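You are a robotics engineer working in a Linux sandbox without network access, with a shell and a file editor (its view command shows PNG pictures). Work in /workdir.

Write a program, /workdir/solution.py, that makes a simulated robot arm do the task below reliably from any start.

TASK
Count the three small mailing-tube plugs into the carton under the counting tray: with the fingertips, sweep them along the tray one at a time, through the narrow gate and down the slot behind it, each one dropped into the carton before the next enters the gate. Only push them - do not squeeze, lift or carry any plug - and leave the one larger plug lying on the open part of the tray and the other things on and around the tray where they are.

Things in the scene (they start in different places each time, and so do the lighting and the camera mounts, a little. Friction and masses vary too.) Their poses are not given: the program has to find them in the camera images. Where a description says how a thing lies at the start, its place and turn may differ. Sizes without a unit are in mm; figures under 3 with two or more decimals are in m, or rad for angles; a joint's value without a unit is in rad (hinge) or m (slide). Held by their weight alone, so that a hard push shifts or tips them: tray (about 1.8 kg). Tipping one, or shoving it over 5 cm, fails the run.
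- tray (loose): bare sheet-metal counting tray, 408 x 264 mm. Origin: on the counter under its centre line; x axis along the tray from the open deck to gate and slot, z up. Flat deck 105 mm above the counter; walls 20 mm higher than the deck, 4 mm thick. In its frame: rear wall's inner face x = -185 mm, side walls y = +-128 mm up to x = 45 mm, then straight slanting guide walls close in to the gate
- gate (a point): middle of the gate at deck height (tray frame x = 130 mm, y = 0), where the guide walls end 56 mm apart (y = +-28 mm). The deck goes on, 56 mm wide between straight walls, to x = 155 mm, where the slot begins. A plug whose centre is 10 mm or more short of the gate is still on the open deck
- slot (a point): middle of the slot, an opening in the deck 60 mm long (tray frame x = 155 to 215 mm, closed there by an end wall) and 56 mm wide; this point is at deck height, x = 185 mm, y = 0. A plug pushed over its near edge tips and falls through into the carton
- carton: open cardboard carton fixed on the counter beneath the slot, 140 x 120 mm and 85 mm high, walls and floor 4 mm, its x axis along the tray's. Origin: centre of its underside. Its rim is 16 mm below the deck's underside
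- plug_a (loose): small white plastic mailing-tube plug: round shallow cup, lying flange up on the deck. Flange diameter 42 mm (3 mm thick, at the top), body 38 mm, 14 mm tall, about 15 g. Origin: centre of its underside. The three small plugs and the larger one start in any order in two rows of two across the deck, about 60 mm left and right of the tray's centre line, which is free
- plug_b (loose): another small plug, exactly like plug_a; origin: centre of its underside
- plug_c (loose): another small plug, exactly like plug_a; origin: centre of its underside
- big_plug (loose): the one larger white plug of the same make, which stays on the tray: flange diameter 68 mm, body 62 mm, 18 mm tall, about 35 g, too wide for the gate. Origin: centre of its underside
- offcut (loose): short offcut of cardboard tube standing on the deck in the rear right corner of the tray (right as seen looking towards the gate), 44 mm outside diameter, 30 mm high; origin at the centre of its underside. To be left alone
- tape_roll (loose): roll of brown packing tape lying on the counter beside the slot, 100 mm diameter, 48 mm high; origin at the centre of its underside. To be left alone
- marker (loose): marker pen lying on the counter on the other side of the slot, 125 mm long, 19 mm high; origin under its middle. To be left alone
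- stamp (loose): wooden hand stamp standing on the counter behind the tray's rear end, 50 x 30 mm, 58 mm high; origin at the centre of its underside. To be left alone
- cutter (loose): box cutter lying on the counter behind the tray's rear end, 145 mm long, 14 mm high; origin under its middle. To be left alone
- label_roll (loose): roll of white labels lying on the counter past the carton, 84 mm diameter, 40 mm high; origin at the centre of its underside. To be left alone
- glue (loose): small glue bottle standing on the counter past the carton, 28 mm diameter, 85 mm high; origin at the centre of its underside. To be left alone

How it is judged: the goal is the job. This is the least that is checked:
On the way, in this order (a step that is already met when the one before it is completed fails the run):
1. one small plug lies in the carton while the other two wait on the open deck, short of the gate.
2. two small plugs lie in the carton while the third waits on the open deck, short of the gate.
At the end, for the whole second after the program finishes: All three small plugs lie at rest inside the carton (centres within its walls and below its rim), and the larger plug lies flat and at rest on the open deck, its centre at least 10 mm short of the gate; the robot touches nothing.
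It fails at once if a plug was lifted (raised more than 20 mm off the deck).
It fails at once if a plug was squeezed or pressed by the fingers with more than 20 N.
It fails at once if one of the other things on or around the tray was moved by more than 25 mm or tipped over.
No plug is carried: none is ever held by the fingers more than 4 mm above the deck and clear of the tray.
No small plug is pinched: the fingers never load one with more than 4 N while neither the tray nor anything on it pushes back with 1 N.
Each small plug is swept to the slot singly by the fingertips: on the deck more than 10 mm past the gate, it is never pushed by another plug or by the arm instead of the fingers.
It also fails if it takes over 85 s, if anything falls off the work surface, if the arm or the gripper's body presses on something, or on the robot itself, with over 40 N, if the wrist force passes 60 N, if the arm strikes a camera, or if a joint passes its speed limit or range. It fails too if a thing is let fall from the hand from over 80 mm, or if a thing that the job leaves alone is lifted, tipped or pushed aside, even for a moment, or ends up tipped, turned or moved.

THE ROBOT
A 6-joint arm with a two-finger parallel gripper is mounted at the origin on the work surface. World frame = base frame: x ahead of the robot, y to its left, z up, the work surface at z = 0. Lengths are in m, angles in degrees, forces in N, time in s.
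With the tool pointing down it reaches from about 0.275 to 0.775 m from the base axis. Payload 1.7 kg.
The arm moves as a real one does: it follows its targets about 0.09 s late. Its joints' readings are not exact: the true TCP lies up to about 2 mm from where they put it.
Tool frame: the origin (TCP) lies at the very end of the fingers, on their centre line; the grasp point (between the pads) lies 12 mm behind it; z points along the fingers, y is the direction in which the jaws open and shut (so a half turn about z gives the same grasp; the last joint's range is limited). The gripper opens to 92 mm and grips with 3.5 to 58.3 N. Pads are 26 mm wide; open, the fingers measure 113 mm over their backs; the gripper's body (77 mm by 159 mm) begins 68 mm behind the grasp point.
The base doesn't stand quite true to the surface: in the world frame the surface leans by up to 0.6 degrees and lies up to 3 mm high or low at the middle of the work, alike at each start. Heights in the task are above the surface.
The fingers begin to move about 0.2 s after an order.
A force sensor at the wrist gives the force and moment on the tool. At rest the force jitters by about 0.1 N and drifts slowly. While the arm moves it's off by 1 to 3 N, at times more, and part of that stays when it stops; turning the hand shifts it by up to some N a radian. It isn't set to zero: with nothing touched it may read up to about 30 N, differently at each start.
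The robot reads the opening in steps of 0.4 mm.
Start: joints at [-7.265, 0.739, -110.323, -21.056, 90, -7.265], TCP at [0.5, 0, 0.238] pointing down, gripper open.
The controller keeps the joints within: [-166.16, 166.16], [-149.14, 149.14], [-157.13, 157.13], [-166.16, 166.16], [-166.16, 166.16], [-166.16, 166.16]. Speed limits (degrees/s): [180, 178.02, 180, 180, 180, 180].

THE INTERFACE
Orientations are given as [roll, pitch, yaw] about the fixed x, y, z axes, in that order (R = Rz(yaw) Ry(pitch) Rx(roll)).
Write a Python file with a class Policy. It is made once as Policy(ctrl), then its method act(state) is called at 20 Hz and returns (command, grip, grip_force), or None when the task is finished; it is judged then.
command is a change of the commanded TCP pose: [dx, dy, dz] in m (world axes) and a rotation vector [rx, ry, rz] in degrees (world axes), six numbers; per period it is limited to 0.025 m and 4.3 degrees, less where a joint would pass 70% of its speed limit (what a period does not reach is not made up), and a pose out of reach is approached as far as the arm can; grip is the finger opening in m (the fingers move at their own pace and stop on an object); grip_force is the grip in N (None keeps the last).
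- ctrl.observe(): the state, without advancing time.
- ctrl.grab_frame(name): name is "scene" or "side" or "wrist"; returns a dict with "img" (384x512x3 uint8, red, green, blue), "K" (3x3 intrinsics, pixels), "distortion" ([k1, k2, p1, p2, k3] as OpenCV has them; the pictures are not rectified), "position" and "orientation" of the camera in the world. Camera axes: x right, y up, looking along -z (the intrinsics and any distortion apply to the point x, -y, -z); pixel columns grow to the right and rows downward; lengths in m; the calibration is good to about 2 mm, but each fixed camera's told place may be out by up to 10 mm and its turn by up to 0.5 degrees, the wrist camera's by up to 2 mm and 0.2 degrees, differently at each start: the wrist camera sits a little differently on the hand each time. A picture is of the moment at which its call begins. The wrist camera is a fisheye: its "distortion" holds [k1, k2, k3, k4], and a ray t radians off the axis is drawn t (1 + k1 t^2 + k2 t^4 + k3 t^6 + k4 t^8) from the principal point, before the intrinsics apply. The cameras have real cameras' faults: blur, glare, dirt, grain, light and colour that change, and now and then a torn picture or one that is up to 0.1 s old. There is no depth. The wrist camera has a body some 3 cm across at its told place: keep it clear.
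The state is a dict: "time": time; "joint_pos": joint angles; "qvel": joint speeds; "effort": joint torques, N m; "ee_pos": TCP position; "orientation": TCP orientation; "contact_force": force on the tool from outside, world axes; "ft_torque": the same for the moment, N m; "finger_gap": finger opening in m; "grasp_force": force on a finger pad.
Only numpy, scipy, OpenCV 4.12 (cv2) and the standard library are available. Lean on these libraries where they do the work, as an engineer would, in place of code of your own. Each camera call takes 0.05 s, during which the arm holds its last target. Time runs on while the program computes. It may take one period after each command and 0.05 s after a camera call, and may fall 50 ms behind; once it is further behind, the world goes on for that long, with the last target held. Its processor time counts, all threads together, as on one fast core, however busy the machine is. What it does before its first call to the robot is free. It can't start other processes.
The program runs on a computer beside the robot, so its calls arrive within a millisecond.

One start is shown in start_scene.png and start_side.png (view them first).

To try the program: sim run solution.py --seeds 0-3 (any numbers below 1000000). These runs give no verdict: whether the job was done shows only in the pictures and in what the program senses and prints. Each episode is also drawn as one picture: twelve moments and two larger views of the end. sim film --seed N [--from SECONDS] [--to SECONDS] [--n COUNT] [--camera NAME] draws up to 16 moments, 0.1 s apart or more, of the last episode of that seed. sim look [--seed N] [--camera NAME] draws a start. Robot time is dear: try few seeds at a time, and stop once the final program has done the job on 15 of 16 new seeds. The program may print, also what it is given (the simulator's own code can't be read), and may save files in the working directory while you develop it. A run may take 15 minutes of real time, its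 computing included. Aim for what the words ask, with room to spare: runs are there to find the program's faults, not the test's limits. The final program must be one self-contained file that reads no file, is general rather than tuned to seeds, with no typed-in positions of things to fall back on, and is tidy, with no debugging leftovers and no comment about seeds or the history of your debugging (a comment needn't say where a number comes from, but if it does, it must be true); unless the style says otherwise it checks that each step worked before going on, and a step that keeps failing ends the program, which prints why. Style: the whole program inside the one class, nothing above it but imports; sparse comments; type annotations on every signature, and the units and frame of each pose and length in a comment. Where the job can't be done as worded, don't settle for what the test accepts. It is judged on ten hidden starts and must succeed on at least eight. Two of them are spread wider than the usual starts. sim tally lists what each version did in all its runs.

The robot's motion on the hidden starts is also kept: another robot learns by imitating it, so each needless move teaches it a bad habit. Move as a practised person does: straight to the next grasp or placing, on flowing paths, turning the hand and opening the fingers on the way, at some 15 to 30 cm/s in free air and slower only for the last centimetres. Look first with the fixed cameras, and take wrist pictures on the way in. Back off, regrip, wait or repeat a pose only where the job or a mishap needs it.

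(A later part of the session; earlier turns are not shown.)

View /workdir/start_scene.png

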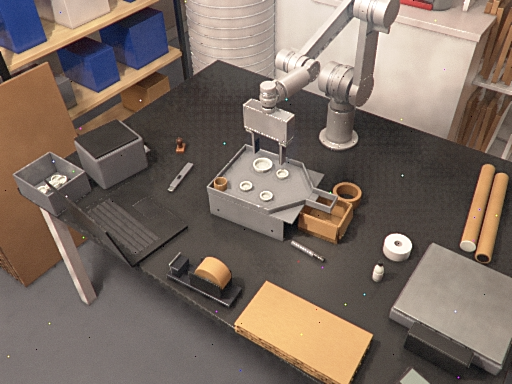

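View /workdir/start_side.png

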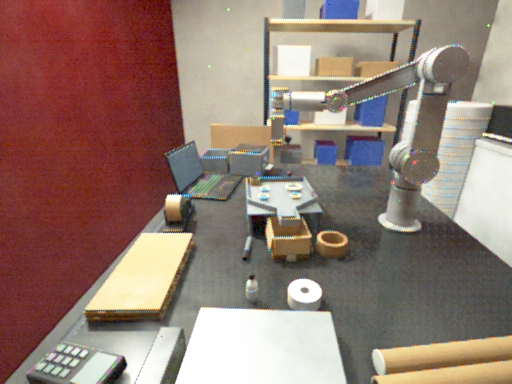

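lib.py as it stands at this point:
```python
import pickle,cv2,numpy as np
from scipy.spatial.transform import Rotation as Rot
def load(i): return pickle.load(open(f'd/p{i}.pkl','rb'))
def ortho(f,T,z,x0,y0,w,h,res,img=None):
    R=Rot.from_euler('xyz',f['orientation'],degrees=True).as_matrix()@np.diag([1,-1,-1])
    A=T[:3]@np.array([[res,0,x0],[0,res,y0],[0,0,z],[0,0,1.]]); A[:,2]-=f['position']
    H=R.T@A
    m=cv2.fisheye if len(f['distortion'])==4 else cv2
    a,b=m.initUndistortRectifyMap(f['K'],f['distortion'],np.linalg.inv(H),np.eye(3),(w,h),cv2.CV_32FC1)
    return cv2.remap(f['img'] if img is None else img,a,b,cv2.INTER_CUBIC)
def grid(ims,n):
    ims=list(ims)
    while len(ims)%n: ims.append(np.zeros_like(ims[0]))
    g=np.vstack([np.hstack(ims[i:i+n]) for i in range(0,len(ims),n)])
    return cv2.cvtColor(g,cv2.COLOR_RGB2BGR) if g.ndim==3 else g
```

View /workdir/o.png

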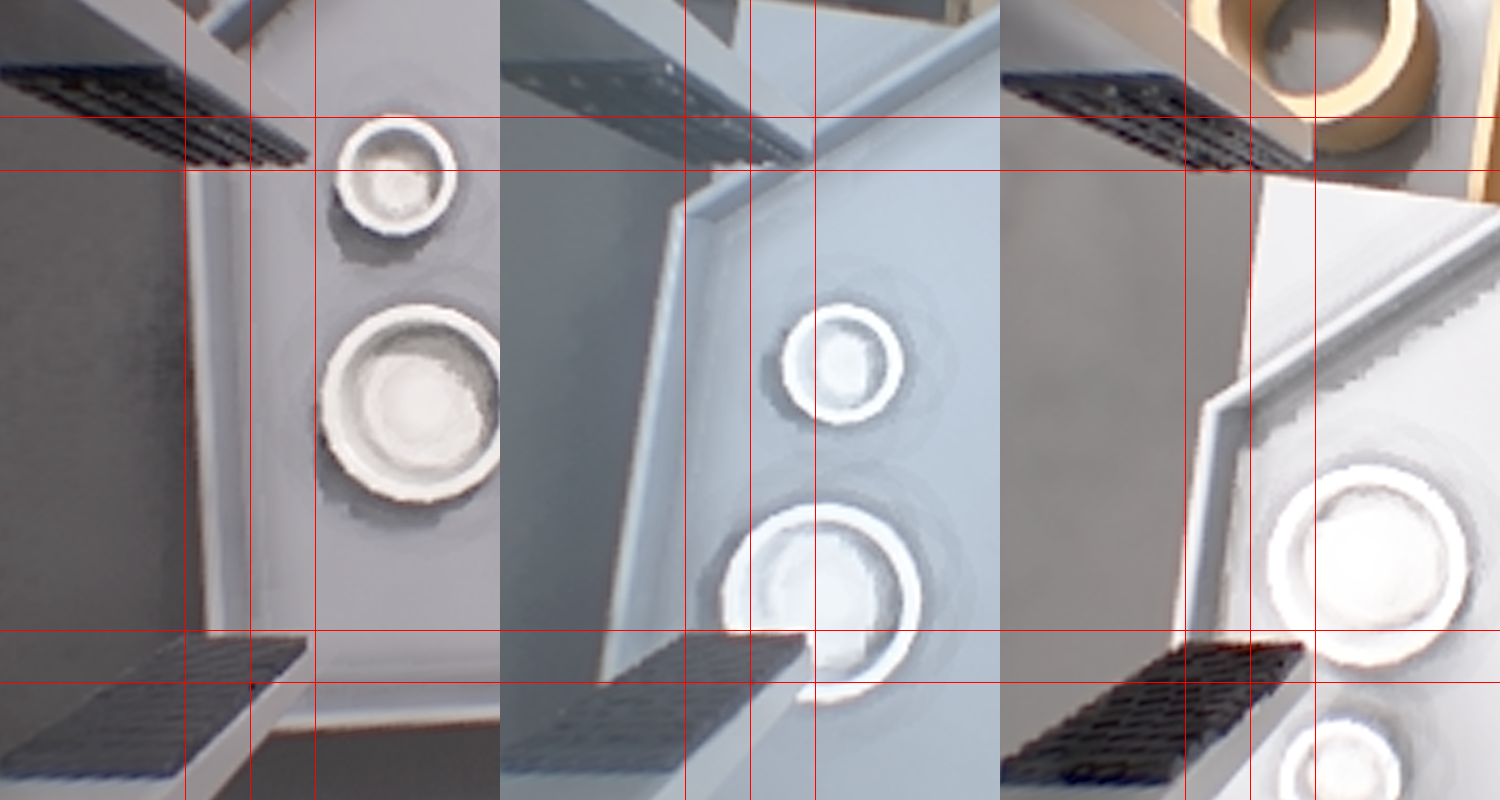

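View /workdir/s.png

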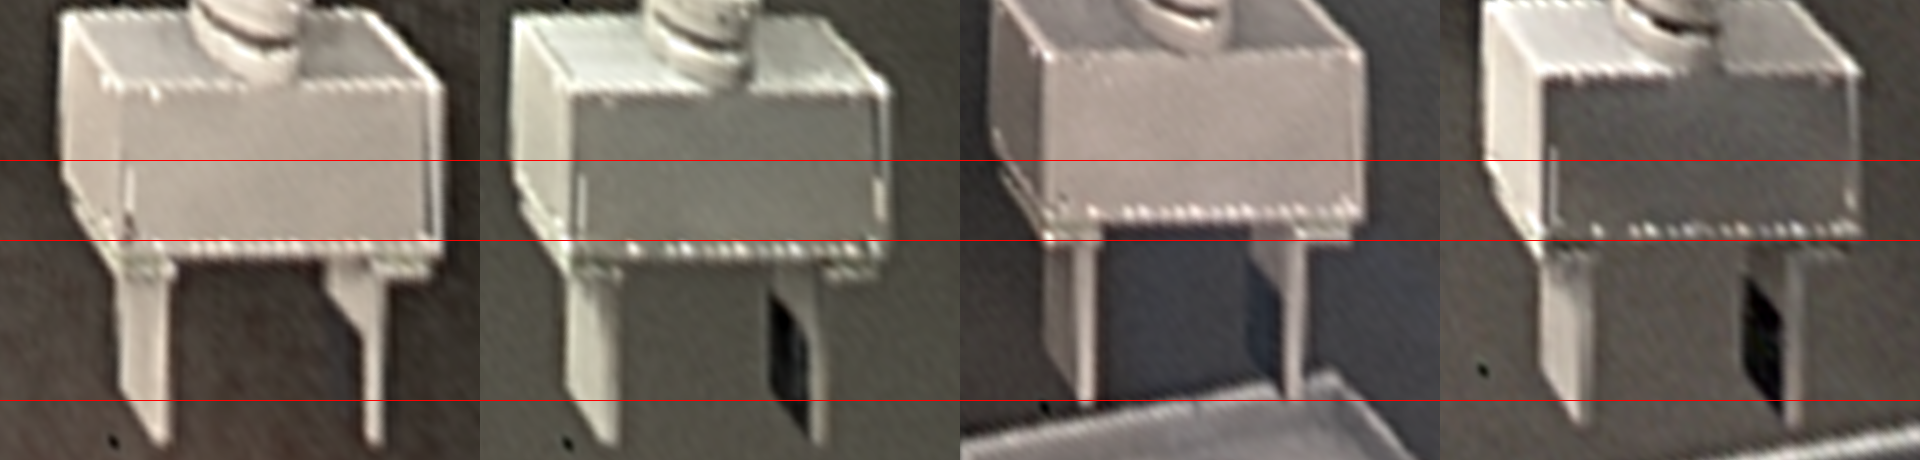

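```bash
cd /workdir; cat > solution.py <<'E'
from collections.abc import Iterator
from typing import Any

import cv2
import numpy as np
from scipy import fft, ndimage, optimize
from scipy.interpolate import BPoly
from scipy.spatial.transform import Rotation


class Policy:
    """Sweeps the small plugs down the slot, each cradled between the edges of the slightly parted fingertips.

    Lengths are in m, angles in rad, forces in N, times in s. Positions are in the tray frame unless marked
    otherwise. A hand pose is [x, y, z, yaw] of the downward-pointing TCP; a 4x4 pose maps its frame to the world.
    """

    # Tray frame, m. DECK is the deck's z; heights (_H) are above the deck; _R are radii.
    DECK, WALL_H, WALL_T = 0.105, 0.020, 0.004
    WALL_LINE = ((-0.187, 0.130), (0.046, 0.130), (0.131, 0.030), (0.217, 0.030))  # middle of the left wall
    SLOT_X, LINED_UP_X, DROP_X = 0.155, 0.105, 0.172
    SMALL_R, SMALL_CUP_R, SMALL_H = 0.021, 0.016, 0.014
    BIG_R, BIG_CUP_R, BIG_H = 0.034, 0.028, 0.018
    TUBE_R, TUBE_H = 0.022, 0.030
    SKIM_H, HOVER_H, LOOKOUT_H = 0.006, 0.030, 0.130  # of the fingertips

    # Tool frame, m. SEAT is the distance from the TCP to the centre of a cradled plug.
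    GAP, FINGER_W, FINGER_T = 0.020, 0.026, 0.0105
    SEAT = FINGER_W / 2 + (SMALL_R**2 - GAP**2 / 4) ** 0.5

    # Top-down views: (x of first column, y of first row, columns, rows, pixel size), m.
    TRAY_GRID = (-0.220, -0.165, 470, 331, 0.001)  # tray frame
    COUNTER_GRID = (0.060, -0.480, 480, 480, 0.002)  # world frame

    PERIOD = 0.05  # s
    AIR_SPEED, PUSH_SPEED, NEAR_SPEED = 0.27, 0.13, 0.06  # m/s
    ACCEL = 0.8  # m/s^2
    TURN_SPEED, WRIST_RANGE = np.radians(72), np.radians(159)  # rad/s, rad
    GRIP_FORCE, BUMP_FORCE = 10.0, 7.0  # N
    PLUGS, MAX_MISHAPS = 3, 3

    def __init__(self, ctrl: Any) -> None:
        cv2.setNumThreads(1)
        self.ctrl = ctrl
        left = np.array(self.WALL_LINE)
        self.outline = np.vstack([left, left[::-1] * [1, -1]])
        self.wall_points, self.wall_normals = self._wall_samples()
        self.yaws = np.radians(np.arange(0, 360, 3))  # world frame
        self.wall_spectra = np.array([self._wall_spectrum(yaw) for yaw in self.yaws])
        self.state: dict = {}
        self.target = np.zeros(4)  # commanded hand pose, world frame
        self.tray: np.ndarray | None = None  # 4x4 pose
        self.big = self.tube = np.zeros(2)  # centres
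        self.plugs: list[np.ndarray] = []  # centres of the small plugs still to be swept
        self.counted = 0
        self.unconfirmed = False  # a plug has been pushed but the deck not yet seen to be rid of it
        self.script = self._job()

    def act(self, state: dict) -> tuple[np.ndarray, float, float] | None:
        if not self.state:
            self.target = np.append(state["ee_pos"], np.radians(state["orientation"][2]))
        self.state = state
        step = next(self.script, None)
        if step is None:
            return None
        self.target = self.target + step
        return np.r_[step[:3], 0, 0, np.degrees(step[3])], self.GAP, self.GRIP_FORCE

    # The job. Generators yield each period's change of the hand pose, world frame.

    def _job(self) -> Iterator[np.ndarray]:
        for attempt in range(self.MAX_MISHAPS + 1):
            try:
                if attempt:
                    yield from self._go_to_lookout()
                self._survey()
                while self.plugs:
                    yield from self._sweep_next()
                yield from self._withdraw()
                print(f"Counted {self.counted} plugs into the carton.")
                return
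            except RuntimeError as mishap:
                print(f"Mishap: {mishap}.")
                yield from self._lift_clear()
        print(f"Giving up after {self.MAX_MISHAPS + 1} mishaps, with {self.counted} plugs counted.")

    def _sweep_next(self) -> Iterator[np.ndarray]:
        plans = [self._plan_push(index) for index in range(len(self.plugs))]
        index = int(np.argmin([cost for cost, _ in plans]))
        cost, push = plans[index]
        if not np.isfinite(cost):
            raise RuntimeError("no plug can be swept without touching something else")
        poses = self._timed(np.vstack([self._approach(push[0]), push[1:]]))
        height = poses[:, 2] - self.DECK
        hover = np.flatnonzero(height > self.HOVER_H)[-1]
        landed = np.flatnonzero(height > self.SKIM_H + 0.001)[-1]
        looks = {int(0.45 * hover): "wrist"}
        if self.unconfirmed:
            looks[int(0.8 * hover)] = "scene"
        bias = self.state["contact_force"]
        for i, pose in enumerate(poses):
            if i in looks:
                planned = self.plugs[index]
                self._glance(looks[i])
                fade = np.interp(np.arange(len(poses)), [i, hover, landed, (landed + len(poses)) / 2], [0, 1, 1, 0])
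                poses[:, :2] += np.outer(fade, self.plugs[index] - planned)
            if i == hover:
                if abs(self.state["finger_gap"] - self.GAP) > 0.003:
                    raise RuntimeError("the fingers did not reach the pushing gap")
                self.counted += self.unconfirmed
                self.unconfirmed = False
            if i == landed:
                self.unconfirmed = True
            load = self.state["contact_force"] - bias
            if i > hover and np.linalg.norm(load) > self.BUMP_FORCE:
                raise RuntimeError("the fingers ran into something")
            bias = bias + (0.05 if i > hover else 0.5) * load
            yield self._step_to(pose)
        del self.plugs[index]

    def _withdraw(self) -> Iterator[np.ndarray]:
        start = self._hand()
        end = np.r_[start[:2] - [0.05, 0], self.DECK + 0.08, start[3]]
        yield from self._move(np.linspace(start, end, 40))
        self._glance("scene")
        self._glance("wrist")
        self.counted += self.unconfirmed

    def _lift_clear(self) -> Iterator[np.ndarray]:
        if self.tray is not None:
            start = self._hand()
            if start[2] < self.DECK + self.HOVER_H + 0.01:
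                yield from self._move(np.linspace(start, np.r_[start[:2], self.DECK + 0.06, start[3]], 40))

    def _go_to_lookout(self) -> Iterator[np.ndarray]:
        if self.tray is not None:
            start = self._hand()
            eye = np.linalg.solve(self.tray, np.append(self.ctrl.grab_frame("wrist")["position"], 1))
            end = np.r_[start[:2] - 1.3 * (eye[:2] - start[:2]) - start[:2], self.DECK + self.LOOKOUT_H, start[3]]
            if np.linalg.norm(end - start) > 0.005:
                yield from self._move(np.linspace(start, end, 40))
        yield from [np.zeros(4)] * 6

    # Motion.

    def _hand(self) -> np.ndarray:
        """The commanded hand pose in the tray frame."""
        position = np.linalg.solve(self.tray, np.append(self.target[:3], 1))[:3]
        return np.append(position, self.target[3] - np.arctan2(self.tray[1, 0], self.tray[0, 0]))

    def _step_to(self, pose: np.ndarray) -> np.ndarray:
        step = pose - self._hand()
        return np.append(self.tray[:3, :3] @ step[:3], step[3])

    def _move(self, path: np.ndarray) -> Iterator[np.ndarray]:
        for pose in self._timed(path):
            yield self._step_to(pose)

    def _approach(self, goal: np.ndarray) -> np.ndarray:
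        """Hand poses from the present one, over everything on the tray and straight down to the goal."""
        start = self._hand()
        hover = np.r_[goal[:2], self.DECK + self.HOVER_H, goal[3]]
        above = hover + [0, 0, 0.035, 0]
        if start[2] < hover[2]:
            rise = (hover[2] - start[2]) * np.array([-0.6, 0, 1, 0])  # backwards, between the walls of the gate
            lead = np.linspace(start, start + rise, 12, endpoint=False)
            knots = [start + rise, start + 2.2 * rise, above, hover]
        else:
            lead = np.empty((0, 4))
            knots = [start, (start + above) / 2, above, hover]
        arc = BPoly(np.array(knots)[:, None], [0, 1])(np.linspace(0, 1, 100, endpoint=False))
        return np.vstack([lead, arc, np.linspace(hover, goal, 16)])

    def _timed(self, path: np.ndarray) -> np.ndarray:
        """Resamples hand poses at one per period, from rest to rest, slowing in bends and close to the deck."""
        weighted = path * [1, 1, 1, 0.1]  # a radian of turn counts as 0.1 m
        along = np.r_[0, np.cumsum(np.linalg.norm(np.diff(weighted, axis=0), axis=1))]
        s, ds = np.linspace(0, along[-1], max(int(along[-1] / 0.001), 4), retstep=True)
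        path = np.column_stack([np.interp(s, along, column) for column in path.T])
        rate = np.gradient(ndimage.gaussian_filter1d(path, 2, axis=0, mode="nearest"), ds, axis=0)
        bend = np.linalg.norm(np.gradient(rate[:, :3], ds, axis=0), axis=1)
        height = path[:, 2] - self.DECK
        limit = np.interp(height, [self.SKIM_H, self.HOVER_H], [self.PUSH_SPEED, self.AIR_SPEED])
        landing = (height < self.HOVER_H) & (rate[:, 2] < -0.3)
        limit[ndimage.binary_dilation(landing, iterations=6)] = self.NEAR_SPEED
        limit[(height < self.SKIM_H + 0.001) & (path[:, 0] > self.SLOT_X - 0.06)] = 1.4 * self.NEAR_SPEED
        limit = np.minimum(limit / (np.linalg.norm(rate[:, :3], axis=1) + 1e-9), np.sqrt(self.ACCEL / (bend + 1e-9)))
        limit = np.minimum(limit, self.TURN_SPEED / (np.abs(rate[:, 3]) + 1e-9))
        limit[[0, -1]] = 0
        speed = np.sqrt((limit**2 + 2 * self.ACCEL * np.abs(s[:, None] - s)).min(axis=1))
        time = np.r_[0, np.cumsum(2 * ds / (speed[1:] + speed[:-1]))]
        ticks = np.linspace(0, time[-1], int(time[-1] / self.PERIOD) + 2)[1:]
        return np.column_stack([np.interp(ticks, time, column) for column in path.T])

    # Planning. Points of the plane are complex numbers x + iy here.

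    def _room(self, discs: list[tuple[np.ndarray, float]]) -> np.ndarray:
        """Distance (m) from each cell of TRAY_GRID to the walls or the nearest (centre, radius) disc."""
        x0, y0, columns, rows, pixel = self.TRAY_GRID
        free = np.zeros((rows, columns), np.uint8)
        cv2.fillPoly(free, [np.round((self.outline - [x0, y0]) / pixel).astype(np.int32)], 1)
        room = (cv2.distanceTransform(free, cv2.DIST_L2, cv2.DIST_MASK_PRECISE) - 1) * pixel - self.WALL_T / 2
        x, y = self._cells()
        for centre, radius in discs:
            room = np.minimum(room, np.sqrt((x - centre[0]) ** 2 + (y - centre[1]) ** 2) - radius)
        return room

    def _cells(self) -> tuple[np.ndarray, np.ndarray]:
        x0, y0, columns, rows, pixel = self.TRAY_GRID
        return x0 + pixel * np.arange(columns), y0 + pixel * np.arange(rows)[:, None]

    def _sample(self, image: np.ndarray, points: np.ndarray) -> np.ndarray:
        """Values of a TRAY_GRID image at the given points."""
        x0, y0, _, _, pixel = self.TRAY_GRID
        cells = ((points - complex(x0, y0)) / pixel).astype(np.complex64).reshape(len(points), -1)
        values = cv2.remap(image.astype(np.float32), cells.real, cells.imag, cv2.INTER_LINEAR,
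                           borderMode=cv2.BORDER_REPLICATE)
        return values.reshape(points.shape)

    def _plan_push(self, index: int) -> tuple[float, np.ndarray]:
        """Cost and hand poses of the best Bezier curve that takes one plug to the gate and over the slot."""
        others = [(centre, self.SMALL_R) for i, centre in enumerate(self.plugs) if i != index]
        room = self._room(others + [(self.big, self.BIG_R), (self.tube, self.TUBE_R)])
        start = complex(*self.plugs[index])
        end = complex(np.clip(start.real + 0.04, self.LINED_UP_X, self.DROP_X - 0.005))
        heading, lead, tail = (grid.ravel() for grid in np.meshgrid(
            np.radians(np.arange(-20, 101, 5)) * (-1 if start.imag > 0 else 1),
            abs(end - start) * np.array([0.15, 0.25, 0.35, 0.5, 0.65]),
            abs(end - start) * np.array([0.25, 0.4, 0.55, 0.7])))
        knots = np.broadcast_arrays(start, start + lead * np.exp(1j * heading), end - tail, end)
        curves = BPoly(np.array(knots)[:, None], [0, 1])
        u = np.linspace(0, 1, 25)
        centre, velocity = curves(u), curves(u, 1)
        ahead = velocity / np.abs(velocity)
        yaw = np.unwrap(np.angle(ahead), axis=0)
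        curvature = (np.abs((curves(u, 2) / velocity).imag) / np.abs(velocity)).max(axis=0)

        half = complex(self.FINGER_W / 2, self.GAP / 2 + self.FINGER_T)
        rim = np.array([complex(a * half.real, b * half.imag) for a in (-1, 0, 1) for b in (-1, -0.5, 0.5, 1)])
        finger_room = self._sample(room, centre[..., None] + ahead[..., None] * (rim - self.SEAT)).min(axis=(0, 2))
        plug_room = self._sample(room, centre).min(axis=0) - self.SMALL_R
        # The fingers land short of the plug by a standoff that shares out the room behind it.
        landing_room = self._sample(room, start + ahead[0, :, None] * (rim - self.SEAT)).min(axis=1)
        standoff = np.clip(landing_room / 2, 0.0035, 0.007)
        landing = start - ahead[0] * (self.SEAT + standoff)
        landing_room = self._sample(room, landing[:, None] + ahead[0, :, None] * rim).min(axis=1)
        finger_room = np.minimum(finger_room, landing_room)

        cost = np.abs(np.diff(centre, axis=0)).sum(axis=0) / self.PUSH_SPEED  # s
        cost += 0.5 * np.abs(np.diff(yaw, axis=0)).sum(axis=0) / self.TURN_SPEED + (0.035 * curvature) ** 4
        cost += 8 * np.exp(-finger_room / 0.004) + 8 * np.exp(-plug_room / 0.004)
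        cost[(finger_room < 0.001) | (plug_room < -0.002)] = np.inf

        # A half turn of the hand pushes just as well: take the nearest that the last joint can see through.
        hand = self._hand()
        tcp = centre - self.SEAT * ahead
        base = complex(*np.linalg.inv(self.tray)[:2, 3])
        swing = np.angle((tcp - base) / (complex(*hand[:2]) - base))
        flips = np.pi * np.arange(-2, 3)
        turn = yaw + flips[:, None, None] - hand[3]
        last_joint = np.radians(self.state["joint_pos"][5]) + swing - turn
        cost = cost + 0.5 * np.abs(turn[:, 0]) / self.TURN_SPEED
        cost[np.abs(last_joint).max(axis=1) > self.WRIST_RANGE] = np.inf
        flip, best = np.unravel_index(cost.argmin(), cost.shape)

        u = np.linspace(0, 1, 120)
        curve = BPoly(curves.c[..., best], [0, 1])
        yaw = np.unwrap(np.angle(curve(u, 1)))
        tcp = np.r_[landing[best], curve(u) - self.SEAT * np.exp(1j * yaw), self.DROP_X - self.SEAT]
        yaw = np.pad(yaw, 1, "edge") + flips[flip]
        return cost[flip, best], np.column_stack([tcp.real, tcp.imag, np.full(len(tcp), self.DECK + self.SKIM_H), yaw])

    # Seeing.

    def _survey(self) -> None:
        """With the arm at rest, finds the tray and everything on it."""
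        scene, wrist = self._picture("scene", 3), self._picture("wrist", 3)
        tray, _ = self._fit_tray(wrist, self._find_tray(scene, wrist), 0.020, level=True)
        tray, support = self._fit_tray(wrist, tray, 0.008, level=False)
        if support < 0.3:
            raise RuntimeError("the tray cannot be made out")
        self.tray = tray
        # The scene camera's place is less well known, so it gets a tray pose of its own.
        scene_tray, _ = self._fit_tray(scene, tray, 0.026, level=True)
        scene_tray, _ = self._fit_tray(scene, scene_tray, 0.008, level=True)
        near, far = self._scores(wrist, tray), self._scores(scene, scene_tray)
        inside = self._room([]) > self.SMALL_R
        peaks = [(np.maximum(maps[:2].max(axis=0), 0) ** 4 * inside).astype(np.float32) for maps in (near, far)]
        overlap = cv2.matchTemplate(peaks[1], peaks[0][7:-7, 7:-7], cv2.TM_CCORR)
        small, big, tube = near + 0.8 * np.roll(far, 7 - np.array(cv2.minMaxLoc(overlap)[3][::-1]), axis=(1, 2))

        self.big, big_score = self._peak(big, self.BIG_R, [])
        discs = [(self.big, self.BIG_R)]
        self.tube, tube_score = self._peak(tube, self.TUBE_R, discs)
        if big_score < 0.5 or tube_score < 0.3:
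            raise RuntimeError("the larger plug or the offcut cannot be made out")
        discs.append((self.tube, self.TUBE_R))
        self.plugs = []
        for remaining in range(self.PLUGS - self.counted, 0, -1):
            centre, score = self._peak(small, self.SMALL_R, discs)
            if remaining == 1 and self.unconfirmed and score < 0.7:
                self.counted += 1
            elif score < 0.4:
                raise RuntimeError("a small plug cannot be found")
            else:
                self.plugs.append(centre)
                discs.append((centre, self.SMALL_R))
        self.unconfirmed = False

    def _glance(self, camera: str) -> None:
        """Refines the waiting plugs from one picture and checks that no other is left on the deck."""
        picture = self._picture(camera, 1)
        # Fitting the tray afresh cancels the error of a picture that is older than its pose.
        tray, _ = self._fit_tray(picture, self.tray, 0.026, level=True)
        tray, support = self._fit_tray(picture, tray, 0.006, level=camera == "scene")
        if support < 0.25:
            return
        scores = self._plug_scores(picture, tray, self.SMALL_R, self.SMALL_CUP_R, self.SMALL_H)
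        x, y = self._cells()
        for i, known in enumerate(self.plugs):
            close = (x - known[0]) ** 2 + (y - known[1]) ** 2 < 0.008**2
            centre, score = self._peak(scores * close, self.SMALL_R, [])
            if camera == "wrist" and score > 0.65:
                self.plugs[i] = (known + centre) / 2
            scores[close] = 0
        if self._peak(scores, self.SMALL_R, [(self.big, self.BIG_R), (self.tube, self.TUBE_R)])[1] > 0.6:
            raise RuntimeError("a plug lies on the deck where none should be")

    def _picture(self, camera: str, shots: int) -> dict:
        """The median of some frames, with the hand's 4x4 pose and opening at that moment."""
        state = self.ctrl.observe()
        frames = [self.ctrl.grab_frame(camera) for _ in range(shots)]
        rgb = np.sort([frame["img"] for frame in frames], axis=0)[shots // 2]
        tool = self._pose(state["ee_pos"], Rotation.from_euler("xyz", state["orientation"], degrees=True))
        red, green, blue = cv2.split(rgb.astype(np.float32) + 12)
        return {**frames[0], "shade": np.log(red + green + blue), "brown": np.log(red / blue),
                "tool": tool, "gap": state["finger_gap"]}

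    @staticmethod
    def _pose(position: np.ndarray, rotation: Rotation) -> np.ndarray:
        pose = np.eye(4)
        pose[:3, :3], pose[:3, 3] = rotation.as_matrix(), position
        return pose

    def _top_view(self, picture: dict, channel: str, frame: np.ndarray, height: float,
                  grid: tuple) -> tuple[np.ndarray, np.ndarray]:
        """The picture laid onto the plane at a height above the deck, and a mask of what the hand leaves in view."""
        x0, y0, columns, rows, pixel = grid
        z = self.DECK + height
        axes = Rotation.from_euler("xyz", picture["orientation"], degrees=True).as_matrix() * [1, -1, -1]
        rays = frame[:3] @ [[pixel, 0, x0], [0, pixel, y0], [0, 0, z], [0, 0, 1]]
        rays[:, 2] -= picture["position"]
        lens = cv2.fisheye if len(picture["distortion"]) == 4 else cv2
        u, v = lens.initUndistortRectifyMap(picture["K"], picture["distortion"], np.linalg.inv(axes.T @ rays),
                                            np.eye(3), (columns, rows), cv2.CV_32FC1)
        view = cv2.remap(picture[channel], u, v, cv2.INTER_LINEAR, borderMode=cv2.BORDER_REPLICATE)
        seen = cv2.remap(np.ones(picture[channel].shape, np.uint8), u, v, cv2.INTER_NEAREST)

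        inner, outer = picture["gap"] / 2 - 0.002, picture["gap"] / 2 + self.FINGER_T + 0.002
        boxes = [((-0.040, 0.040), (-0.083, 0.083), (-0.150, -0.118)),  # tool frame, m
                 ((-0.015, 0.015), (-0.083, 0.083), (-0.120, -0.085)),
                 ((-0.015, 0.015), (inner, outer), (-0.090, 0.002)),
                 ((-0.015, 0.015), (-outer, -inner), (-0.090, 0.002))]
        eye = np.linalg.solve(frame, np.append(picture["position"], 1))
        for box in boxes:
            corners = np.linalg.solve(frame, picture["tool"] @ np.reshape(np.meshgrid(*box, 1), (4, -1))).T
            shadow = eye[:2] + (corners[:, :2] - eye[:2]) * (eye[2] - z) / (eye[2] - corners[:, 2:3])
            cv2.fillConvexPoly(seen, cv2.convexHull(np.round((shadow - [x0, y0]) / pixel).astype(np.int32)), 0)
        return view, seen

    def _wall_samples(self) -> tuple[np.ndarray, np.ndarray]:
        """Points along the top of the walls and the unit normals there, as x + iy."""
        corners = self.outline @ [1, 1j]
        points, normals = [], []
        for a, b in zip(corners, np.roll(corners, -1)):
            length = abs(b - a)
            along = np.linspace(0.014, length - 0.014, int(length / 0.016))
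            points += list(a + along * (b - a) / length)
            normals += [1j * (b - a) / length] * len(along)
        return np.array(points), np.array(normals)

    def _wall_spectrum(self, yaw: float) -> np.ndarray:
        """Correlation filter for the walls of a tray at this yaw, on every third cell of COUNTER_GRID."""
        _, _, columns, rows, pixel = self.COUNTER_GRID
        template = np.zeros((rows // 3, columns // 3), np.complex64)
        normals = self.wall_normals * np.exp(1j * yaw)
        for along in np.linspace(-0.006, 0.006, 5):
            cells = np.round((self.wall_points * np.exp(1j * yaw) + 1j * normals * along) / (3 * pixel))
            np.add.at(template, (cells.imag.astype(int), cells.real.astype(int)), normals**2)
        return np.conj(fft.fft2(template))

    def _find_tray(self, scene: dict, wrist: dict) -> np.ndarray:
        """Rough 4x4 pose of the tray, by correlating its outline with bright ridges all over the counter."""
        ridges = 0
        for picture, blur in ((scene, 4.0), (wrist, 1.8)):
            view, seen = self._top_view(picture, "shade", np.eye(4), self.WALL_H, self.COUNTER_GRID)
            view = cv2.GaussianBlur(view, (0, 0), 1.3)
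            xx, yy, xy = (cv2.Sobel(view, -1, dx, dy, scale=0.25) for dx, dy in ((2, 0), (0, 2), (1, 1)))
            weight = seen * (xx + yy < 0) / (cv2.magnitude(yy - xx, 2 * xy) + 0.015)
            ridges += cv2.GaussianBlur(cv2.merge([(yy - xx) * weight, -2 * xy * weight]), (0, 0), blur)[::3, ::3]
        spectrum = fft.fft2(ridges[..., 0] + 1j * ridges[..., 1])
        matches = [cv2.minMaxLoc(fft.ifft2(walls * spectrum).real) for walls in self.wall_spectra]
        best = np.argmax([match[1] for match in matches])
        x0, y0, _, _, pixel = self.COUNTER_GRID
        position = np.array(matches[best][3]) * 3 * pixel + [x0, y0]
        return self._pose(np.append(position, 0), Rotation.from_euler("z", self.yaws[best]))

    def _fit_tray(self, picture: dict, tray: np.ndarray, reach: float, level: bool) -> tuple[np.ndarray, float]:
        """Fits the 4x4 pose to the wall tops within reach (m), keeping height and tilt if level is set.

        Also returns the share of the walls that bears the fit out.
        """
        view, seen = self._top_view(picture, "shade", tray, self.WALL_H, self.TRAY_GRID)
        offsets = np.arange(-32, 33) * 0.001
        patch = offsets[:, None] + 1j * np.linspace(-0.007, 0.007, 8)
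        points = self.wall_points[:, None, None] + self.wall_normals[:, None, None] * patch
        ridge = -ndimage.gaussian_filter1d(self._sample(view, points).mean(axis=2), 1.6, order=2)
        ridge *= self._sample(seen, points).min(axis=2) > 0.99

        top = np.c_[self.wall_points.real, self.wall_points.imag, np.full(len(points), self.DECK + self.WALL_H)]
        normal = np.c_[self.wall_normals.real, self.wall_normals.imag]
        ray = top - np.linalg.solve(tray, np.append(picture["position"], 1))[:3]
        normal = np.c_[normal, -(normal * ray[:, :2]).sum(axis=1) / ray[:, 2]]
        jacobian = np.c_[normal, np.cross(top, normal)] * ([1, 1, 0, 0, 0, 1] if level else 1)
        prior = np.diag([0.01, 0.01, 0.05, 0.02, 0.02, 0.002])
        twist, rows = np.zeros(6), np.arange(len(top))
        for window in (reach, reach / 2, reach / 3):
            k = np.where(np.abs(offsets - (jacobian @ twist)[:, None]) <= window, ridge, -1)[:, 1:-1].argmax(axis=1)
            a, b, c = ridge[rows, k], ridge[rows, k + 1], ridge[rows, k + 2]
            found = (b > 0.004) & (b >= a) & (b >= c) & (a * c != 0)
            shift = offsets[k + 1] + 0.0005 * (a - c) / np.minimum(a - 2 * b + c, -1e-9)
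            system = (np.vstack([jacobian[found], prior]), np.r_[shift[found], np.zeros(6)])
            twist = optimize.least_squares(self._misfit, twist, loss="cauchy", f_scale=window / 4, args=system,
                                           max_nfev=8).x
        support = np.mean(found & (np.abs(jacobian @ twist - shift) < 0.0015))
        return tray @ self._pose(twist[:3], Rotation.from_rotvec(twist[3:])), support

    @staticmethod
    def _misfit(twist: np.ndarray, jacobian: np.ndarray, shift: np.ndarray) -> np.ndarray:
        return jacobian @ twist - shift

    def _scores(self, picture: dict, tray: np.ndarray) -> np.ndarray:
        """How well a small plug, the larger plug and the offcut fit at each cell of TRAY_GRID."""
        tube = [self._ring_scores(*self._top_view(picture, "brown", tray, height, self.TRAY_GRID),
                                  {self.TUBE_R: -1}, 0.02) for height in (0, self.TUBE_H)]
        return np.array([self._plug_scores(picture, tray, self.SMALL_R, self.SMALL_CUP_R, self.SMALL_H),
                         self._plug_scores(picture, tray, self.BIG_R, self.BIG_CUP_R, self.BIG_H),
                         np.mean(tube, axis=0)])

    def _plug_scores(self, picture: dict, tray: np.ndarray, outer: float, inner: float, height: float) -> np.ndarray:
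        view, seen = self._top_view(picture, "shade", tray, height, self.TRAY_GRID)
        return self._ring_scores(view, seen, {outer: -1, inner: 1}, 0.005)

    def _ring_scores(self, view: np.ndarray, seen: np.ndarray, edges: dict[float, int], noise: float) -> np.ndarray:
        """Agreement, up to 1, with concentric edges {radius: sign of the change going outwards}."""
        view = cv2.GaussianBlur(view, (0, 0), 1.0)
        gx, gy = cv2.Sobel(view, -1, 1, 0, scale=1 / 8), cv2.Sobel(view, -1, 0, 1, scale=1 / 8)
        weight = seen / (cv2.magnitude(gx, gy) + noise)
        pixel = self.TRAY_GRID[4]
        size = int(max(edges) / pixel) + 4
        y, x = np.mgrid[-size:size + 1, -size:size + 1]
        rho = np.hypot(x, y) + 1e-6
        kernel = sum(sign * np.exp(-0.5 * (rho - radius / pixel) ** 2) for radius, sign in edges.items())
        kernel /= np.abs(kernel).sum() * rho
        return cv2.filter2D(gx * weight, -1, kernel * x) + cv2.filter2D(gy * weight, -1, kernel * y)

    def _peak(self, scores: np.ndarray, radius: float,
              discs: list[tuple[np.ndarray, float]]) -> tuple[np.ndarray, float]:
        """Centre and score of the best place on the deck where a thing of this radius fits beside the discs."""
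        x, y = self._cells()
        fits = (self._room(discs) > radius - 0.005) & (x < self.SLOT_X + 0.003)
        _, score, _, (column, row) = cv2.minMaxLoc(scores, fits.astype(np.uint8))
        return np.array([x[column], y[row, 0]]), score
E
cat > t2.py <<'E'
from lib import *; from solution import Policy; import time,sys
np.set_printoptions(precision=1,suppress=True,linewidth=200)
class C:
    def __init__(s,p): s.p=p; s.n=0
    def observe(s): return s.p['s']
    def grab_frame(s,n): s.n+=1; return s.p[n][s.n%len(s.p[n])]
class Q(Policy):
    def _peak(s,*a):
        r=super()._peak(*a); s.pk.append(round(r[1],2)); return r
    def _fit_tray(s,*a,**k):
        r=super()._fit_tray(*a,**k); s.sup.append(round(float(r[1]),2)); return r
ims=[]
for i in range(16):
    p=load(i); P=Q(C(p)); s=p['s']; P.state=s; P.target=np.r_[s['ee_pos'],0]; P.pk=[];P.sup=[]
    t=time.process_time(); P._survey(); t1=time.process_time(); T=P.tray
    print(i,T[:3,3]*1e3,np.round(Rot.from_matrix(T[:3,:3]).as_euler('ZYX',degrees=True),2).tolist(),P.sup,P.pk,(np.array(P.plugs+[P.big,P.tube])*1e3).round().astype(int).tolist(),'t %.2f'%(t1-t))
    t=time.process_time();P._glance('wrist');t1=time.process_time()
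    pic=P._picture('wrist',1); v,seen=P._top_view(pic,'shade',T,.014,P.TRAY_GRID); im=cv2.cvtColor((np.exp(v)/3.2*(.6+.4*seen)).astype(np.uint8),cv2.COLOR_GRAY2RGB)
    px=lambda p:np.round((np.array(p)-[-.22,-.165])*1000).astype(np.int32)
    for c,r in [(c,21) for c in P.plugs]+[(P.big,34),(P.tube,22)]: cv2.circle(im,px(c),r,(255,0,0))
    o='     glance %.3f'%(t1-t)
    for col in [(0,255,0),(255,255,0),(0,200,255)]:
        t=time.process_time();pl=[P._plan_push(k) for k in range(len(P.plugs))]; k=int(np.argmin([c for c,_ in pl])); push=pl[k][1]
        poses=P._timed(np.vstack([P._approach(push[0]),push[1:]])); t1=time.process_time()
        o+=' | c %.1f yaw %.0f turn %.0f T %.1f cpu %.3f'%(pl[k][0],np.degrees(push[0,3]),np.degrees(push[0,3]-P._hand()[3]),len(poses)*.05,t1-t)
        cv2.polylines(im,[px(poses[:,:2])],False,col)
        for q in push[::30]:
            cs=(np.array([.013+.0205j,-.013+.0205j,-.013-.0205j,.013-.0205j])*np.exp(1j*q[3])+q[0]+1j*q[1]); cv2.polylines(im,[px(np.c_[cs.real,cs.imag])],True,col)
        old=P.target.copy(); P.target=P.target+P._step_to(poses[-1]); P.state=dict(P.state); j=P.state['joint_pos'].copy(); j[5]+=np.degrees(np.arctan2(*P.target[1::-1])-np.arctan2(*old[1::-1])-(P.target[3]-old[3])); P.state['joint_pos']=j
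        del P.plugs[k]
    print(o); ims.append(im)
cv2.imwrite('o.png',grid(ims,4))
E
python3 t2.py
```

View /workdir/o.png

```text
0 [499.8 -53.9   0.3] [104.69, 0.12, -0.17] [0.78, 0.79, 0.71, 0.64] [1.54, 0.7, 1.6, 1.55, 1.41] [[-83, 55], [-86, -59], [3, 61], [0, -66], [-158, -68]] t 1.18
     glance 0.130 | c 2.0 yaw -40 turn 65 T 3.6 cpu 0.059 | c 1.9 yaw -15 turn -15 T 4.4 cpu 0.044 | c 3.5 yaw -120 turn -120 T 5.3 cpu 0.071
1 [558.8  76.2  -0.1] [92.86, 0.32, 0.14] [0.89, 0.88, 0.97, 0.89] [1.31, 0.74, 1.36, 1.35, 1.28] [[-2, 62], [-86, -62], [1, -61], [-81, 57], [-158, -92]] t 0.82
     glance 0.135 | c 1.9 yaw -135 turn -42 T 3.4 cpu 0.054 | c 2.3 yaw -235 turn -55 T 3.7 cpu 0.038 | c 3.0 yaw -200 turn -20 T 4.6 cpu 0.020
2 [565.9  52.8  -1.3] [87.18, 0.33, -0.05] [0.85, 0.86, 0.64, 0.56] [1.23, 0.55, 1.32, 1.3, 1.28] [[0, 58], [12, -59], [-90, 56], [-85, -63], [-154, -95]] t 0.83
     glance 0.135 | c 1.8 yaw -40 turn 47 T 3.3 cpu 0.064 | c 1.9 yaw 45 turn 45 T 3.6 cpu 0.038 | c 2.0 yaw -15 turn -15 T 4.5 cpu 0.021
3 [538.3  95.2  -0.4] [81.78, 0.35, -0.32] [0.86, 0.85, 0.78, 0.79] [0.83, 0.79, 1.19, 1.12, 0.96] [[-78, -66], [11, -65], [-83, 61], [-3, 63], [-158, -67]] t 0.84
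     glance 0.131 | c 2.1 yaw -140 turn -58 T 3.6 cpu 0.057 | c 2.8 yaw -135 turn 45 T 4.4 cpu 0.040 | c 3.5 yaw -245 turn -65 T 4.8 cpu 0.022
4 [507.8 100.2  -2.4] [83.37, 0.23, 0.07] [0.55, 0.77, 0.77, 0.67] [1.51, 0.61, 1.5, 1.49, 0.88] [[3, -64], [-92, 72], [-2, 62], [-86, -56], [-156, -101]] t 1.34
     glance 0.203 | c 1.9 yaw -40 turn 43 T 3.4 cpu 0.084 | c 2.1 yaw 45 turn 45 T 3.6 cpu 0.055 | c 2.2 yaw -15 turn -15 T 4.5 cpu 0.030
5 [539.3 114.8  -3.5] [76.85, 0.23, -0.47] [0.55, 0.93, 0.56, 0.6] [1.5, 0.62, 1.43, 1.22, 1.13] [[-86, -60], [6, 61], [-79, 64], [12, -58], [-156, -100]] t 1.33
     glance 0.203 | c 1.8 yaw -45 turn 32 T 3.4 cpu 0.090 | c 2.0 yaw -20 turn -20 T 4.4 cpu 0.058 | c 3.6 yaw 75 turn 75 T 5.0 cpu 0.032
6 [546.   -6.8  -0.1] [81.47, 0.28, 0.02] [0.85, 0.85, 0.9, 0.89] [1.34, 0.62, 1.51, 1.5, 1.5] [[-88, -65], [13, -59], [3, 69], [-79, 63], [-155, -102]] t 1.17
     glance 0.188 | c 1.8 yaw -135 turn -54 T 3.5 cpu 0.086 | c 2.7 yaw -200 turn -20 T 4.7 cpu 0.063 | c 3.0 yaw -225 turn -45 T 3.7 cpu 0.032
7 [544.3 -42.4   0.9] [86.35, 0.2, -0.35] [0.86, 0.89, 0.9, 0.9] [1.37, 0.66, 1.51, 1.46, 1.2] [[-1, -69], [-91, -56], [-81, 57], [14, 65], [-159, -86]] t 1.24
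     glance 0.205 | c 2.2 yaw -150 turn -64 T 3.8 cpu 0.103 | c 2.7 yaw -230 turn -50 T 4.5 cpu 0.068 | c 3.3 yaw -200 turn -20 T 4.5 cpu 0.038
8 [ 532.8 -133.3    2.1] [88.76, 0.04, -0.12] [0.7, 0.9, 0.73, 0.71] [1.04, 0.59, 0.99, 0.9, 0.77] [[10, -63], [-84, 63], [1, 59], [-85, -67], [-159, -98]] t 1.18
     glance 0.190 | c 1.8 yaw -45 turn 44 T 3.4 cpu 0.094 | c 2.0 yaw -20 turn -20 T 4.4 cpu 0.070 | c 2.0 yaw 45 turn 45 T 3.6 cpu 0.036
9 [538.1 -34.9  -0.9] [79.13, -0.16, -0.46] [0.89, 0.88, 0.89, 0.84] [1.04, 0.75, 1.44, 1.42, 1.38] [[-82, -59], [1, -60], [7, 58], [-84, 71], [-159, -68]] t 1.30
     glance 0.219 | c 1.8 yaw -60 turn 19 T 3.1 cpu 0.099 | c 1.8 yaw 45 turn 45 T 3.6 cpu 0.068 | c 2.7 yaw 55 turn 55 T 4.4 cpu 0.036
10 [573.4 -30.8   0.5] [99.05, 0.3, -0.53] [0.93, 0.95, 0.89, 0.85] [1.42, 0.79, 1.56, 1.51, 1.42] [[-91, -59], [3, -60], [-91, 62], [9, 70], [-152, -65]] t 1.29
     glance 0.212 | c 1.8 yaw -140 turn -41 T 3.5 cpu 0.098 | c 2.8 yaw -225 turn -45 T 4.5 cpu 0.069 | c 3.8 yaw -110 turn 70 T 4.9 cpu 0.039
11 [ 522.8 -133.7    1.1] [76.96, 0.09, -0.31] [0.74, 0.81, 0.85, 0.86] [1.06, 0.75, 1.46, 1.39, 1.31] [[3, -70], [-81, -57], [-89, 68], [2, 56], [-156, -74]] t 1.11
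     glance 0.293 | c 2.4 yaw -150 turn -73 T 3.9 cpu 0.087 | c 3.6 yaw -125 turn 55 T 4.5 cpu 0.042 | c 4.4 yaw -90 turn 90 T 5.4 cpu 0.031
12 [558.9 -71.5   1.6] [82.62, 0.1, -0.55] [0.74, 0.9, 0.96, 0.96] [1.29, 0.8, 1.43, 1.22, 1.19] [[-76, 71], [7, -69], [-89, -64], [1, 70], [-153, -83]] t 1.20
     glance 0.163 | c 2.3 yaw -150 turn -67 T 3.9 cpu 0.069 | c 3.7 yaw -110 turn 70 T 4.8 cpu 0.056 | c 5.0 yaw -90 turn 90 T 5.2 cpu 0.037
13 [491.8 162.9  -1.8] [79.82, -0.3, -0.1] [0.63, 0.77, 0.56, 0.7] [1.56, 0.54, 1.6, 1.48, 0.67] [[5, -57], [2, 59], [-79, 68], [-90, -68], [-156, -72]] t 1.41
     glance 0.250 | c 1.8 yaw -50 turn 30 T 3.5 cpu 0.114 | c 1.9 yaw 55 turn 55 T 3.6 cpu 0.072 | c 2.0 yaw -20 turn -20 T 4.4 cpu 0.043
14 [494.4  76.1  -1.3] [104.62, 0.01, 0.52] [0.75, 0.79, 0.62, 0.62] [1.42, 0.56, 1.45, 1.29, 1.0] [[12, -71], [-78, 58], [2, 62], [-79, -61], [-158, -82]] t 1.39
     glance 0.229 | c 2.0 yaw -45 turn 60 T 3.5 cpu 0.103 | c 1.9 yaw -20 turn -20 T 4.3 cpu 0.058 | c 2.6 yaw 35 turn 35 T 3.8 cpu 0.033
15 [562.6  45.4  -0.2] [75.56, 0.23, 0.26] [0.84, 0.88, 0.34, 0.51] [1.41, 0.66, 1.32, 1.21, 1.18] [[6, 57], [3, -68], [-83, -56], [-84, 71], [-159, -68]] t 1.27
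     glance 0.203 | c 1.8 yaw -60 turn 16 T 3.1 cpu 0.092 | c 2.0 yaw 30 turn 30 T 3.8 cpu 0.063 | c 2.7 yaw 60 turn 60 T 4.5 cpu 0.036
```

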